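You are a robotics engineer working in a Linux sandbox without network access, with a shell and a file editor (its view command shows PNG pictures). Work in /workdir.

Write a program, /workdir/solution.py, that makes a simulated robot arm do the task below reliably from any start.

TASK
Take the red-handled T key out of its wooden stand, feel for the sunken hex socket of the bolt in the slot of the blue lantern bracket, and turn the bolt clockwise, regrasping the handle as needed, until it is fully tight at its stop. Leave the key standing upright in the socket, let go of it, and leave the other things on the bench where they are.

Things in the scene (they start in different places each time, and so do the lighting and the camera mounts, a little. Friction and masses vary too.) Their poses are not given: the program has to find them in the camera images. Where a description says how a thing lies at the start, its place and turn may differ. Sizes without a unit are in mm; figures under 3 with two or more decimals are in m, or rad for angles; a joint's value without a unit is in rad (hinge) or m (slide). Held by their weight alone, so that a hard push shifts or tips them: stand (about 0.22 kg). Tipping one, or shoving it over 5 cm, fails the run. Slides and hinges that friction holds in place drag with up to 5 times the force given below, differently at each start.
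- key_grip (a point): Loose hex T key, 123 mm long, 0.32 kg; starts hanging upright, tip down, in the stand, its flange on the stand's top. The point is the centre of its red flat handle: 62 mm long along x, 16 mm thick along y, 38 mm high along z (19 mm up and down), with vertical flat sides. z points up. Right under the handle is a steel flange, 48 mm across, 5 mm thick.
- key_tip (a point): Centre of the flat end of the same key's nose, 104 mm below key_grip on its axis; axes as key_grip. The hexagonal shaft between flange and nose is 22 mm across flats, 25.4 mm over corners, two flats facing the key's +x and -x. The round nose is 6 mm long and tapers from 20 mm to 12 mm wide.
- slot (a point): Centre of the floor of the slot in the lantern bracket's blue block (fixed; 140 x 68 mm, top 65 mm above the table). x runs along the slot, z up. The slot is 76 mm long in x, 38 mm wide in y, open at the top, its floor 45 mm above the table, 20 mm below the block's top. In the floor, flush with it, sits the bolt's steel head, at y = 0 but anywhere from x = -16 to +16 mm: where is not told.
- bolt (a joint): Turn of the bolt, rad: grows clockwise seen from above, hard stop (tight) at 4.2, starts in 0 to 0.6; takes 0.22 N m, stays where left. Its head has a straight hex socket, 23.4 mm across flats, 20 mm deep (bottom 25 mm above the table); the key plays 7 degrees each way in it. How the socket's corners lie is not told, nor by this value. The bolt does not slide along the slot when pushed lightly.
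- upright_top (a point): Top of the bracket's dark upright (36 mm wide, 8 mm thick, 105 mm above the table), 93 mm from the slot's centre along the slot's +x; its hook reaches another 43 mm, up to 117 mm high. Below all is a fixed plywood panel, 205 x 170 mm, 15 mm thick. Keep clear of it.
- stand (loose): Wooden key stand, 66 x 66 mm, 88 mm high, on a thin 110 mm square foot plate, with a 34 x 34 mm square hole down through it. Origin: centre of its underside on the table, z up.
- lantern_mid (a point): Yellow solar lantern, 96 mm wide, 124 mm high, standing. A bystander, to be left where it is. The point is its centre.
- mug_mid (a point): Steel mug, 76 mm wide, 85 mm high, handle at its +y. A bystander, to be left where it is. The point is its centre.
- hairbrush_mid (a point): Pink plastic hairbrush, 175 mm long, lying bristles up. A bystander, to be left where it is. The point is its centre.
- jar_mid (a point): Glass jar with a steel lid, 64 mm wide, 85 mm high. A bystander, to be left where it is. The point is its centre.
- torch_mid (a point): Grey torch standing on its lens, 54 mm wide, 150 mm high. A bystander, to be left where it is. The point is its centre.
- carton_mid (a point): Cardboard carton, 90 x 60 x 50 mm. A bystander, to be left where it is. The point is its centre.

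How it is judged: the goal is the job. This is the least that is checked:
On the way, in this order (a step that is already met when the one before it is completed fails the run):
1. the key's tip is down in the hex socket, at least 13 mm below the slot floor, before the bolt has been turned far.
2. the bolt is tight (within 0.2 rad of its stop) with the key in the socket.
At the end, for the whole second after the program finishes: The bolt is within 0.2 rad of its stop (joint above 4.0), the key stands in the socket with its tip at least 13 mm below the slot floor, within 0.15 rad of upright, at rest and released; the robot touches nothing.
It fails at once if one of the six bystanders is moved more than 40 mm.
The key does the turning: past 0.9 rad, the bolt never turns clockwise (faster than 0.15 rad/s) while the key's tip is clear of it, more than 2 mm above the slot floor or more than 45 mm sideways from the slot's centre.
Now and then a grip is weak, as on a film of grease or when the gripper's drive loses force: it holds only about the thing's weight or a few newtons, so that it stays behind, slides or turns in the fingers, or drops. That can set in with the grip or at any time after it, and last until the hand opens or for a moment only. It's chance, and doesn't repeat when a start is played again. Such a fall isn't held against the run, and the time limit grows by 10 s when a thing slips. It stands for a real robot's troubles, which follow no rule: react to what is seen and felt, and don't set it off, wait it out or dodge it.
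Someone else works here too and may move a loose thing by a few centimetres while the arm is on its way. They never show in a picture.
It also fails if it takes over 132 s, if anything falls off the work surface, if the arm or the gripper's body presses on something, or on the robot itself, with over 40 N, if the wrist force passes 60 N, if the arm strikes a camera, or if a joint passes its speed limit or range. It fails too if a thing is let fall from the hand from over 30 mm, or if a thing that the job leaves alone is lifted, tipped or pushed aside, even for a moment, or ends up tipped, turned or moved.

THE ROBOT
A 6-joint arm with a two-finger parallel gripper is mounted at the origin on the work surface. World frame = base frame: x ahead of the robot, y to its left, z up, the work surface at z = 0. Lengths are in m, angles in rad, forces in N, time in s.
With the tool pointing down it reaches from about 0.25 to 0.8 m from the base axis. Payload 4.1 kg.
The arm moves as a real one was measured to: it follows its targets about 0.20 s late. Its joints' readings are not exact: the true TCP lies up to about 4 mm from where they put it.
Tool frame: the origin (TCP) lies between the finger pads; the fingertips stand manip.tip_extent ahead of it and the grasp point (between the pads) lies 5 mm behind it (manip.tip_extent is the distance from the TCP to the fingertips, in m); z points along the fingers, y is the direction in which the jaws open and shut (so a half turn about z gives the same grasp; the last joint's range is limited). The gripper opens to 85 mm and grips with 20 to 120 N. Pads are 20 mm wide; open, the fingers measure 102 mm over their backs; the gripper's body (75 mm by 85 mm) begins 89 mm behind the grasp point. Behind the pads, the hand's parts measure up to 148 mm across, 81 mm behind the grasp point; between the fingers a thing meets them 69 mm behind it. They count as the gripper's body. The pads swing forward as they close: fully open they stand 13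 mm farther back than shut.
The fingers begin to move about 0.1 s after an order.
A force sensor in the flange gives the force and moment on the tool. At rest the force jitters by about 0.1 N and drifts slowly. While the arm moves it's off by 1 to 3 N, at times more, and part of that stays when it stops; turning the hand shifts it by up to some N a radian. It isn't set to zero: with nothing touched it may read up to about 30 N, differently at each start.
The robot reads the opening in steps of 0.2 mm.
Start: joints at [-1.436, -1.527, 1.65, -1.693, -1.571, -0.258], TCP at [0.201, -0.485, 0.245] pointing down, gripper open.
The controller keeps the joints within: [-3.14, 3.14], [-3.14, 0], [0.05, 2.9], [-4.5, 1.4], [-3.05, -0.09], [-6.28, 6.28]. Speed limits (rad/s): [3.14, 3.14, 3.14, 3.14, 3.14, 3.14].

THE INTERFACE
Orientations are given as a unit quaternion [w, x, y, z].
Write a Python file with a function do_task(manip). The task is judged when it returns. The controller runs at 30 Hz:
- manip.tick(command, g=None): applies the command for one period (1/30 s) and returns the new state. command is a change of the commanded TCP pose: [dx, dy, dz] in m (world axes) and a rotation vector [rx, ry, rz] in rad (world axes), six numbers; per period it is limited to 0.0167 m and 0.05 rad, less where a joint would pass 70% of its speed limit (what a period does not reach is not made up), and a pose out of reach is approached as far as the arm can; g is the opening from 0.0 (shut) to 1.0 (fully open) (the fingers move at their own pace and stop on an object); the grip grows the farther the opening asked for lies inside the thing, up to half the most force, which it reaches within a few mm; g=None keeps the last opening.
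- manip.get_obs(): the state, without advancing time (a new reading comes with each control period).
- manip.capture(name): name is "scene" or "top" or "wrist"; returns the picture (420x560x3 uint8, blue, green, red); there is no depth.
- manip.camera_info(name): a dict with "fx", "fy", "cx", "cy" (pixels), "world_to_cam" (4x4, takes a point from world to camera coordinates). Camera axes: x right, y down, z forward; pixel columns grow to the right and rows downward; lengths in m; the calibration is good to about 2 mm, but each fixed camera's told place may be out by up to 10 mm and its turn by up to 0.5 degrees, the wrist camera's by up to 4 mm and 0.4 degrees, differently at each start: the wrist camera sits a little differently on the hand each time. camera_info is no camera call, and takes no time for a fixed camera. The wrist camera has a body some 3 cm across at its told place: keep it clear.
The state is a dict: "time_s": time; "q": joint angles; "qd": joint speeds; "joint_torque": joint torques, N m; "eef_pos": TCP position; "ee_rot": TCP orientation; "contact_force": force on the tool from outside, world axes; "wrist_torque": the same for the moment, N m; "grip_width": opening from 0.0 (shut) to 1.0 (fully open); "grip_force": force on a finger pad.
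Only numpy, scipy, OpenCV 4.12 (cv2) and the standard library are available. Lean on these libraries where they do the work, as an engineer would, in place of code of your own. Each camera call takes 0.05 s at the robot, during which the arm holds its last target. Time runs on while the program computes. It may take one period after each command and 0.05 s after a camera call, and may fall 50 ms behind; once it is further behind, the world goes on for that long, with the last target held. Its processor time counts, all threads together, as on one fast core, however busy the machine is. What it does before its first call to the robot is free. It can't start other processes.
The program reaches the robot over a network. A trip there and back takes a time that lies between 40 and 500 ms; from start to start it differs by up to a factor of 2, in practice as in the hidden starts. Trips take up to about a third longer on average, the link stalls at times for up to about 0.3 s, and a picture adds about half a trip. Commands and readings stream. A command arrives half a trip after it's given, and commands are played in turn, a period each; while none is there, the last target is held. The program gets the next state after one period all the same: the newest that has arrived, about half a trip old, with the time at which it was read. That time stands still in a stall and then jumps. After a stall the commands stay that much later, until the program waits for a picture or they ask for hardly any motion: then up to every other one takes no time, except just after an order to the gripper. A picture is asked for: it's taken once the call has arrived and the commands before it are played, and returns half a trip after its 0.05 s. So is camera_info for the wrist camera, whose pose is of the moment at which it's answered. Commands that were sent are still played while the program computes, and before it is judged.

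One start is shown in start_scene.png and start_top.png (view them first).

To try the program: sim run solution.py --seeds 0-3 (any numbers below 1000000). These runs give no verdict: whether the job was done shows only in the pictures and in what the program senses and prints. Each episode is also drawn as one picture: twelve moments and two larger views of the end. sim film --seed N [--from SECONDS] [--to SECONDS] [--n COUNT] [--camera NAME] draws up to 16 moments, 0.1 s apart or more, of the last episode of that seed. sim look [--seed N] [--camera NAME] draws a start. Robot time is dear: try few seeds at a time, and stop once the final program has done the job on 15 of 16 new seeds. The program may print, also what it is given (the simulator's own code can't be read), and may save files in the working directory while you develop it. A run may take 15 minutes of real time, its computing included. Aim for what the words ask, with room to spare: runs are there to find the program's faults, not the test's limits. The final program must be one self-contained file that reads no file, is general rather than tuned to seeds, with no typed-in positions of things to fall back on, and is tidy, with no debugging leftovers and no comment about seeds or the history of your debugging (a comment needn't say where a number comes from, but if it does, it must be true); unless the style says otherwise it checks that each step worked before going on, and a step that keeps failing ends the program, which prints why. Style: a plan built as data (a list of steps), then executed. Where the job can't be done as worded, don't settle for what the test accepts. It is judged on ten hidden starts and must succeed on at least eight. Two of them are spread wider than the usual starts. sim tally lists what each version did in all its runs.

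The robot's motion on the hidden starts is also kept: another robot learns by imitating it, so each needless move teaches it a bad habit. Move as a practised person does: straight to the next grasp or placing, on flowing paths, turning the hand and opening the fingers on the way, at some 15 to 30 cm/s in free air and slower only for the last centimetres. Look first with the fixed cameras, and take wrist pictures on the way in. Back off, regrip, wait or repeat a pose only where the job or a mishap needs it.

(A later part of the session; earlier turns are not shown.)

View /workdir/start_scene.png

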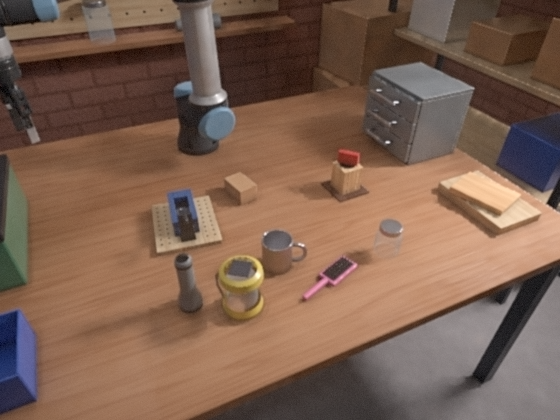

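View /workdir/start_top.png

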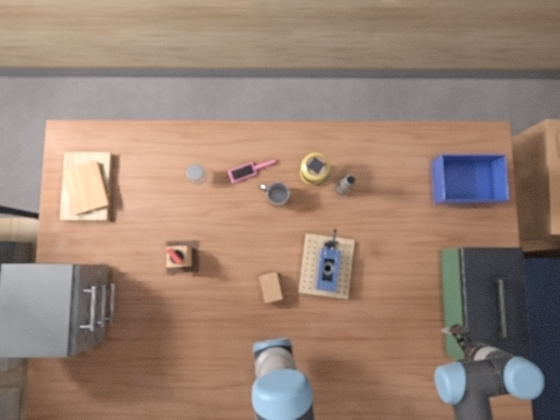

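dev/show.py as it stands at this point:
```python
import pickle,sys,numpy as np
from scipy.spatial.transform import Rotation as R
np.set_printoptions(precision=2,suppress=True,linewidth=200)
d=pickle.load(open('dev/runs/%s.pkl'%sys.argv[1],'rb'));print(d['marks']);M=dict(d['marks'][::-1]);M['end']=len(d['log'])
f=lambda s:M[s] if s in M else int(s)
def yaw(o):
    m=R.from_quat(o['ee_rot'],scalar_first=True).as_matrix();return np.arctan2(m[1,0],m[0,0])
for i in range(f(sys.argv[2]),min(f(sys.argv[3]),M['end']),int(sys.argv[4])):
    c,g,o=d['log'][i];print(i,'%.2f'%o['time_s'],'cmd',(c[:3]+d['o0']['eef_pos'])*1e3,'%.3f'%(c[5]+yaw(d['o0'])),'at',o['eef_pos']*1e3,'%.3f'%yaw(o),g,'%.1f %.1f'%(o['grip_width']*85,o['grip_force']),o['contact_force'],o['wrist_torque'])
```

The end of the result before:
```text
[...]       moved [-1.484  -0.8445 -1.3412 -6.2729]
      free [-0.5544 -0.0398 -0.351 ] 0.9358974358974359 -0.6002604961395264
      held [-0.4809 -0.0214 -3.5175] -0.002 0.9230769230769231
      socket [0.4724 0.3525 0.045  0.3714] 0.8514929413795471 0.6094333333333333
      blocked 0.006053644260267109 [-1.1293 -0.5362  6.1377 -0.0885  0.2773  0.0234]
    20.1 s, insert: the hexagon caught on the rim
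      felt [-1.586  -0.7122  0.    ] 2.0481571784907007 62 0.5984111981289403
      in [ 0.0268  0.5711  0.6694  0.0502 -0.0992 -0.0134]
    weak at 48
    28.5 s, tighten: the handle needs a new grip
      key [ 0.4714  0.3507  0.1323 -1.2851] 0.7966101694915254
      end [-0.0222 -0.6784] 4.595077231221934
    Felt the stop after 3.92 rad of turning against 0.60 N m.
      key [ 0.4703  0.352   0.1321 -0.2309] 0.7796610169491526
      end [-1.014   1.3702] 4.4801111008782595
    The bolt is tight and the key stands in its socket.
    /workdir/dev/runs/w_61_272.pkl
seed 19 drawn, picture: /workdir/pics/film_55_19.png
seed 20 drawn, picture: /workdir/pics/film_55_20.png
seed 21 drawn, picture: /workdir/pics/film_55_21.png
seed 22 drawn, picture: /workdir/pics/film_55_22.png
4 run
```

```bash
cd /workdir && cat dev/ev.py | head -40; python3 dev/show.py w_160_31 let_go end 4 | cut -c1-190 | head -60
```

```text
import pickle,sys,glob,time;sys.path.insert(0,'dev');sys.path.insert(0,'.')
from v4 import draw,mm
import solution as S
from solution import *
np.set_printoptions(precision=2,suppress=True,linewidth=220)
def load(n):
    d=pickle.load(open(n,'rb'));info,o=d['info']['wrist'];X=np.linalg.inv(info['world_to_cam']@tool_matrix(o));X[:3,:3]=Rotation.from_euler('z',CAMERA_ROLL).as_matrix()@X[:3,:3]
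    def step(i):return [m for m,k in d['marks'] if k<i or k==0][-1]
    P={}
    for p in d['pics']:
        if p['cam']=='wrist':P.setdefault(step(p['i']),[]).append(p)
    return d,info,X,P
def hand(o):
    T=tool_matrix(o);return np.r_[T[:3,3],np.arctan2(T[1,0],T[0,0])]
if __name__=='__main__':
  ims=[];D=[]
  for n in sorted(sum([glob.glob('dev/runs/%s*'%a) for a in sys.argv[1:]],[])):
    d,info,X,P=load(n)
    if 'sight_socket' not in P:continue
    pads,q=fit_pads(View(P['sight_key'][0]['im'],info,X));X[:3,3]-=pads[:3]
    p=P['sight_key'][-1];v=View(p['im'],info,tool_matrix(p['o'])@X);k,kq=fit_key(v,spot_handle(v,.112),False);b=k[2]-.112;ims.append(draw(v,330))
    p=P['sight_socket'][0];v=View(p['im'],info,tool_matrix(p['o'])@X);h=hand(p['o']);k,hq=fit_key(v,raised(h,b-.002),True);ims.append(draw(v,330))
    e=(seen_from(h,k[:3])-[0,0,b-.002])*1e3;D.append(e)
    print(n[9:],'pads',mm(pads),round(q,2),'bias %.1f'%(b*1e3),round(kq,2),'held',e,'%.1f'%np.degrees(k[3]-h[3]),round(hq,2))
  print(np.median(D,0),np.std(D,0))
  ims=ims[:30]
  while len(ims)%6:ims.append(ims[0]*0)
  cv2.imwrite('dev/a.png',np.vstack([np.hstack(ims[i:i+6]) for i in range(0,len(ims),6)]))
[('survey', 0), ('reach', 0), ('sight_key', 69), ('grasp', 75), ('carry', 136), ('sight_socket', 243), ('aim', 249), ('insert', 288), ('tighten', 440), ('let_go', 490), ('withdraw', 506), ('
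490 18.42 cmd [419.53 193.32 133.  ] -1.489 at [419.71 193.75 132.71] -0.875 1.0 21.3 0.0 [13.61 -3.81  3.41] [-0.06 -0.09  0.19]
494 18.55 cmd [419.53 193.32 133.  ] -1.489 at [419.88 193.6  132.99] -1.022 1.0 23.0 0.1 [15.37 -2.76  3.98] [-0.01 -0.1   0.15]
498 18.61 cmd [419.53 193.32 133.  ] -1.489 at [419.84 193.56 132.99] -1.086 1.0 23.0 6.2 [15.85 -1.89  3.39] [ 0.1  -0.07  0.37]
502 18.83 cmd [419.53 193.32 133.  ] -1.489 at [419.66 193.54 133.04] -1.333 1.0 23.0 16.0 [17.61 -1.65  3.8 ] [ 0.26 -0.19  0.66]
506 18.97 cmd [419.53 193.32 133.06] -1.489 at [419.56 193.37 132.99] -1.437 1.0 33.9 0.0 [18.01 -2.9   3.78] [-0.02 -0.11 -0.02]
510 19.09 cmd [419.53 193.32 137.82] -1.489 at [419.55 193.32 132.99] -1.473 1.0 52.5 0.0 [17.96 -2.84  3.7 ] [-0.01 -0.11 -0.03]
514 19.23 cmd [419.53 193.32 156.52] -1.489 at [419.52 193.33 132.97] -1.485 1.0 72.5 0.0 [18.46 -2.49  3.63] [-0.01 -0.11 -0.04]
518 19.37 cmd [419.53 193.32 177.02] -1.489 at [419.52 193.32 133.  ] -1.488 1.0 85.0 0.0 [18.26 -2.66  3.87] [-0.   -0.11 -0.05]
522 19.50 cmd [419.53 193.32 183.76] -1.489 at [419.48 193.31 133.33] -1.489 1.0 85.0 0.0 [18.1  -2.51  2.81] [-0.   -0.12 -0.05]
526 19.62 cmd [419.53 193.32 184.  ] -1.489 at [419.38 193.31 137.57] -1.489 1.0 85.0 0.0 [17.88 -3.3   2.17] [-0.02 -0.12 -0.03]
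530 19.75 cmd [419.53 193.32 184.  ] -1.489 at [419.57 193.33 150.53] -1.489 1.0 85.0 0.0 [17.99 -3.05  2.3 ] [-0.02 -0.12 -0.03]
534 20.43 cmd [419.54 193.35 183.65] -1.475 at [419.54 193.36 183.94] -1.489 1.0 85.0 0.0 [17.51 -2.72  3.23] [-0.01 -0.12 -0.04]
538 20.57 cmd [419.65 193.52 181.49] -1.391 at [419.53 193.33 183.98] -1.489 1.0 85.0 0.0 [17.88 -3.16  3.  ] [-0.02 -0.11 -0.03]
542 20.71 cmd [419.83 193.81 177.86] -1.250 at [419.55 193.32 184.01] -1.489 1.0 85.0 0.0 [17.64 -2.71  3.18] [-0.01 -0.12 -0.04]
546 20.85 cmd [420.01 194.11 174.07] -1.104 at [419.51 193.34 183.96] -1.487 1.0 85.0 0.0 [17.54 -2.74  3.21] [-0.01 -0.11 -0.04]
550 20.99 cmd [420.18 194.37 169.29] -0.973 at [419.57 193.41 183.28] -1.459 1.0 85.0 0.0 [17.74 -3.39  3.11] [-0.01 -0.12 -0.03]
554 21.10 cmd [420.26 194.49 159.87] -0.912 at [419.71 193.52 181.66] -1.395 1.0 85.0 0.0 [18.15 -3.38  4.14] [-0.02 -0.11 -0.  ]
558 21.24 cmd [420.26 194.5  146.91] -0.907 at [419.83 193.79 178.31] -1.267 1.0 85.0 0.0 [16.17 -2.75  2.52] [-0.03 -0.11  0.06]
562 21.39 cmd [420.26 194.5  135.66] -0.907 at [420.02 194.09 174.08] -1.112 1.0 85.0 0.0 [15.1  -3.56  3.94] [-0.03 -0.08  0.11]
566 21.52 cmd [420.26 194.5  131.27] -0.907 at [420.23 194.33 168.49] -0.997 1.0 85.0 0.0 [14.63 -3.58  3.39] [-0.05 -0.08  0.15]
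570 21.66 cmd [420.26 194.5  131.  ] -0.907 at [420.37 194.47 159.14] -0.936 0.0 85.0 0.0 [13.99 -3.84  2.67] [-0.05 -0.09  0.17]
574 21.78 cmd [420.26 194.5  131.  ] -0.907 at [420.38 194.5  148.2 ] -0.916 0.0 85.0 0.0 [14.3  -4.    3.88] [-0.07 -0.08  0.18]
578 21.93 cmd [420.26 194.5  131.  ] -0.907 at [420.22 194.51 137.73] -0.909 0.0 85.0 0.0 [13.95 -3.98  2.99] [-0.07 -0.07  0.18]
582 22.05 cmd [420.26 194.5  131.  ] -0.907 at [420.25 194.48 133.24] -0.908 0.0 85.0 0.0 [14.19 -3.66  3.87] [-0.06 -0.08  0.18]
586 22.19 cmd [420.26 194.5  131.  ] -0.907 at [420.25 194.51 131.56] -0.907 0.0 71.7 0.0 [14.31 -3.59  3.8 ] [-0.06 -0.08  0.17]
590 22.26 cmd [420.26 194.5  131.  ] -0.907 at [420.24 194.5  131.28] -0.907 0.0 61.7 0.0 [14.19 -3.77  3.34] [-0.05 -0.08  0.17]
594 22.43 cmd [420.26 194.5  131.  ] -0.907 at [420.25 194.51 131.04] -0.907 0.0 35.6 0.0 [14.16 -3.83  3.05] [-0.06 -0.08  0.17]
598 22.55 cmd [420.26 194.5  131.  ] -0.907 at [420.26 194.51 131.02] -0.907 0.0 18.1 0.0 [14.37 -3.78  3.64] [-0.07 -0.07  0.17]
602 22.73 cmd [420.26 194.5  131.  ] -0.907 at [420.43 194.54 131.29] -0.907 0.0 13.0 61.3 [13.19 -3.9   8.45] [-0.15  0.25  0.19]
606 22.84 cmd [420.26 194.5  133.  ] -0.935 at [420.42 194.49 131.28] -0.907 0.0 13.0 61.3 [13.51 -4.13  8.14] [-0.21  0.19  0.18]
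610 22.98 cmd [420.26 194.5  133.  ] -0.949 at [420.37 194.48 131.18] -0.907 1.0 14.4 33.5 [13.71 -4.09  6.33] [-0.24  0.17  0.18]
614 23.12 cmd [420.26 194.5  133.  ] -0.949 at [420.34 194.48 131.15] -0.907 1.0 14.4 32.7 [13.99 -3.92  6.34] [-0.24  0.13  0.19]
618 23.23 cmd [420.26 194.5  133.  ] -0.949 at [420.07 194.48 131.64] -0.911 1.0 14.4 31.8 [14.63 -4.07  0.9 ] [-0.11 -0.02  0.18]
622 23.40 cmd [420.26 194.5  133.  ] -0.949 at [420.09 194.43 132.53] -0.933 1.0 15.8 6.0 [14.44 -4.09 -0.01] [-0.15  0.01  0.18]
626 23.52 cmd [420.26 194.5  133.34] -0.949 at [420.26 194.51 132.92] -0.943 1.0 33.9 0.0 [14.64 -3.98  3.35] [-0.06 -0.09  0.18]
630 23.58 cmd [420.26 194.5  141.16] -0.949 at [420.25 194.48 132.94] -0.946 1.0 42.7 0.0 [14.61 -4.03  3.26] [-0.06 -0.08  0.18]
634 23.58 cmd [420.26 194.5  162.47] -0.949 at [420.25 194.48 132.94] -0.946 1.0 42.7 0.0 [14.61 -4.03  3.26] [-0.06 -0.08  0.18]
638 23.92 cmd [420.26 194.5  180.  ] -0.949 at [420.27 194.51 133.04] -0.949 1.0 85.0 0.0 [14.86 -3.97  2.93] [-0.06 -0.09  0.17]
642 24.06 cmd [420.26 194.5  183.97] -0.949 at [420.25 194.51 133.07] -0.949 1.0 85.0 0.0 [14.93 -3.7   2.55] [-0.06 -0.09  0.17]
646 24.20 cmd [420.26 194.5  184.  ] -0.949 at [420.11 194.49 135.67] -0.949 1.0 85.0 0.0 [15.13 -3.16  1.88] [-0.04 -0.1   0.17]
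650 24.92 cmd [420.26 194.5  183.97] -0.949 at [420.27 194.51 183.73] -0.949 1.0 85.0 0.0 [14.78 -3.94  3.18] [-0.06 -0.09  0.16]
654 25.02 cmd [420.1  194.52 181.13] -0.950 at [420.3  194.53 183.92] -0.949 1.0 85.0 0.0 [14.08 -3.94  2.98] [-0.06 -0.09  0.17]
658 25.15 cmd [419.63 194.57 170.38] -0.952 at [420.27 194.52 183.98] -0.949 1.0 85.0 0.0 [14.59 -3.89  2.63] [-0.06 -0.09  0.17]
662 25.26 cmd [419.39 194.6  156.55] -0.953 at [420.27 194.51 183.99] -0.949 1.0 85.0 0.0 [14.34 -3.93  3.11] [-0.05 -0.09  0.16]
666 25.43 cmd [419.38 194.6  143.34] -0.953 at [420.28 194.52 183.52] -0.949 1.0 85.0 0.0 [14.13 -4.25  2.86] [-0.05 -0.09  0.17]
670 25.54 cmd [419.38 194.6  133.67] -0.953 at [420.15 194.55 180.17] -0.950 1.0 85.0 0.0 [15.16 -3.41  3.25] [-0.07 -0.08  0.17]
674 25.72 cmd [419.38 194.6  131.05] -0.953 at [419.76 194.62 167.22] -0.952 1.0 85.0 0.0 [14.44 -4.33  3.75] [-0.06 -0.08  0.17]
678 25.83 cmd [419.38 194.6  131.  ] -0.953 at [419.61 194.63 156.17] -0.953 0.0 85.0 0.0 [15.14 -3.85  3.55] [-0.07 -0.08  0.17]
682 25.98 cmd [419.38 194.6  131.  ] -0.953 at [419.44 194.64 144.01] -0.953 0.0 85.0 0.0 [14.88 -3.23  3.54] [-0.06 -0.09  0.17]
686 26.10 cmd [419.38 194.6  131.  ] -0.953 at [419.37 194.61 136.5 ] -0.953 0.0 85.0 0.0 [14.11 -4.25  2.57] [-0.05 -0.07  0.16]
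690 26.21 cmd [419.38 194.6  131.  ] -0.953 at [419.35 194.6  133.08] -0.953 0.0 85.0 0.0 [14.23 -4.19  3.34] [-0.08 -0.08  0.17]
694 26.38 cmd [419.38 194.6  131.  ] -0.953 at [419.36 194.59 131.4 ] -0.953 0.0 61.7 0.0 [15.05 -4.07  3.33] [-0.06 -0.08  0.16]
698 26.48 cmd [419.38 194.6  131.  ] -0.953 at [419.35 194.62 131.14] -0.953 0.0 46.7 0.0 [14.85 -3.55  3.37] [-0.07 -0.08  0.17]
702 26.60 cmd [419.38 194.6  131.  ] -0.953 at [419.37 194.6  131.05] -0.953 0.0 28.1 0.0 [14.9  -3.47  3.67] [-0.06 -0.09  0.17]
706 26.74 cmd [419.38 194.6  131.  ] -0.953 at [419.6  194.64 131.33] -0.953 0.0 13.0 61.2 [14.   -3.86  8.46] [-0.08  0.28  0.17]
710 26.84 cmd [419.38 194.6  133.  ] -0.981 at [419.57 194.68 131.34] -0.953 0.0 13.0 61.2 [14.05 -3.51  9.05] [-0.07  0.24  0.17]
714 27.03 cmd [419.38 194.6  133.  ] -1.053 at [419.56 194.65 131.31] -0.953 0.0 13.0 61.2 [13.88 -3.14  8.44] [-0.07  0.24  0.17]
718 27.16 cmd [419.38 194.6  133.  ] -1.170 at [419.55 194.65 131.32] -0.953 0.0 13.0 61.1 [14.29 -3.51  7.85] [-0.06  0.21  0.17]
722 27.25 cmd [419.38 194.6  133.  ] -1.316 at [419.23 194.6  131.59] -0.954 0.0 13.0 60.2 [15.49 -3.38 -0.75] [ 0.04 -0.38  0.17]
```

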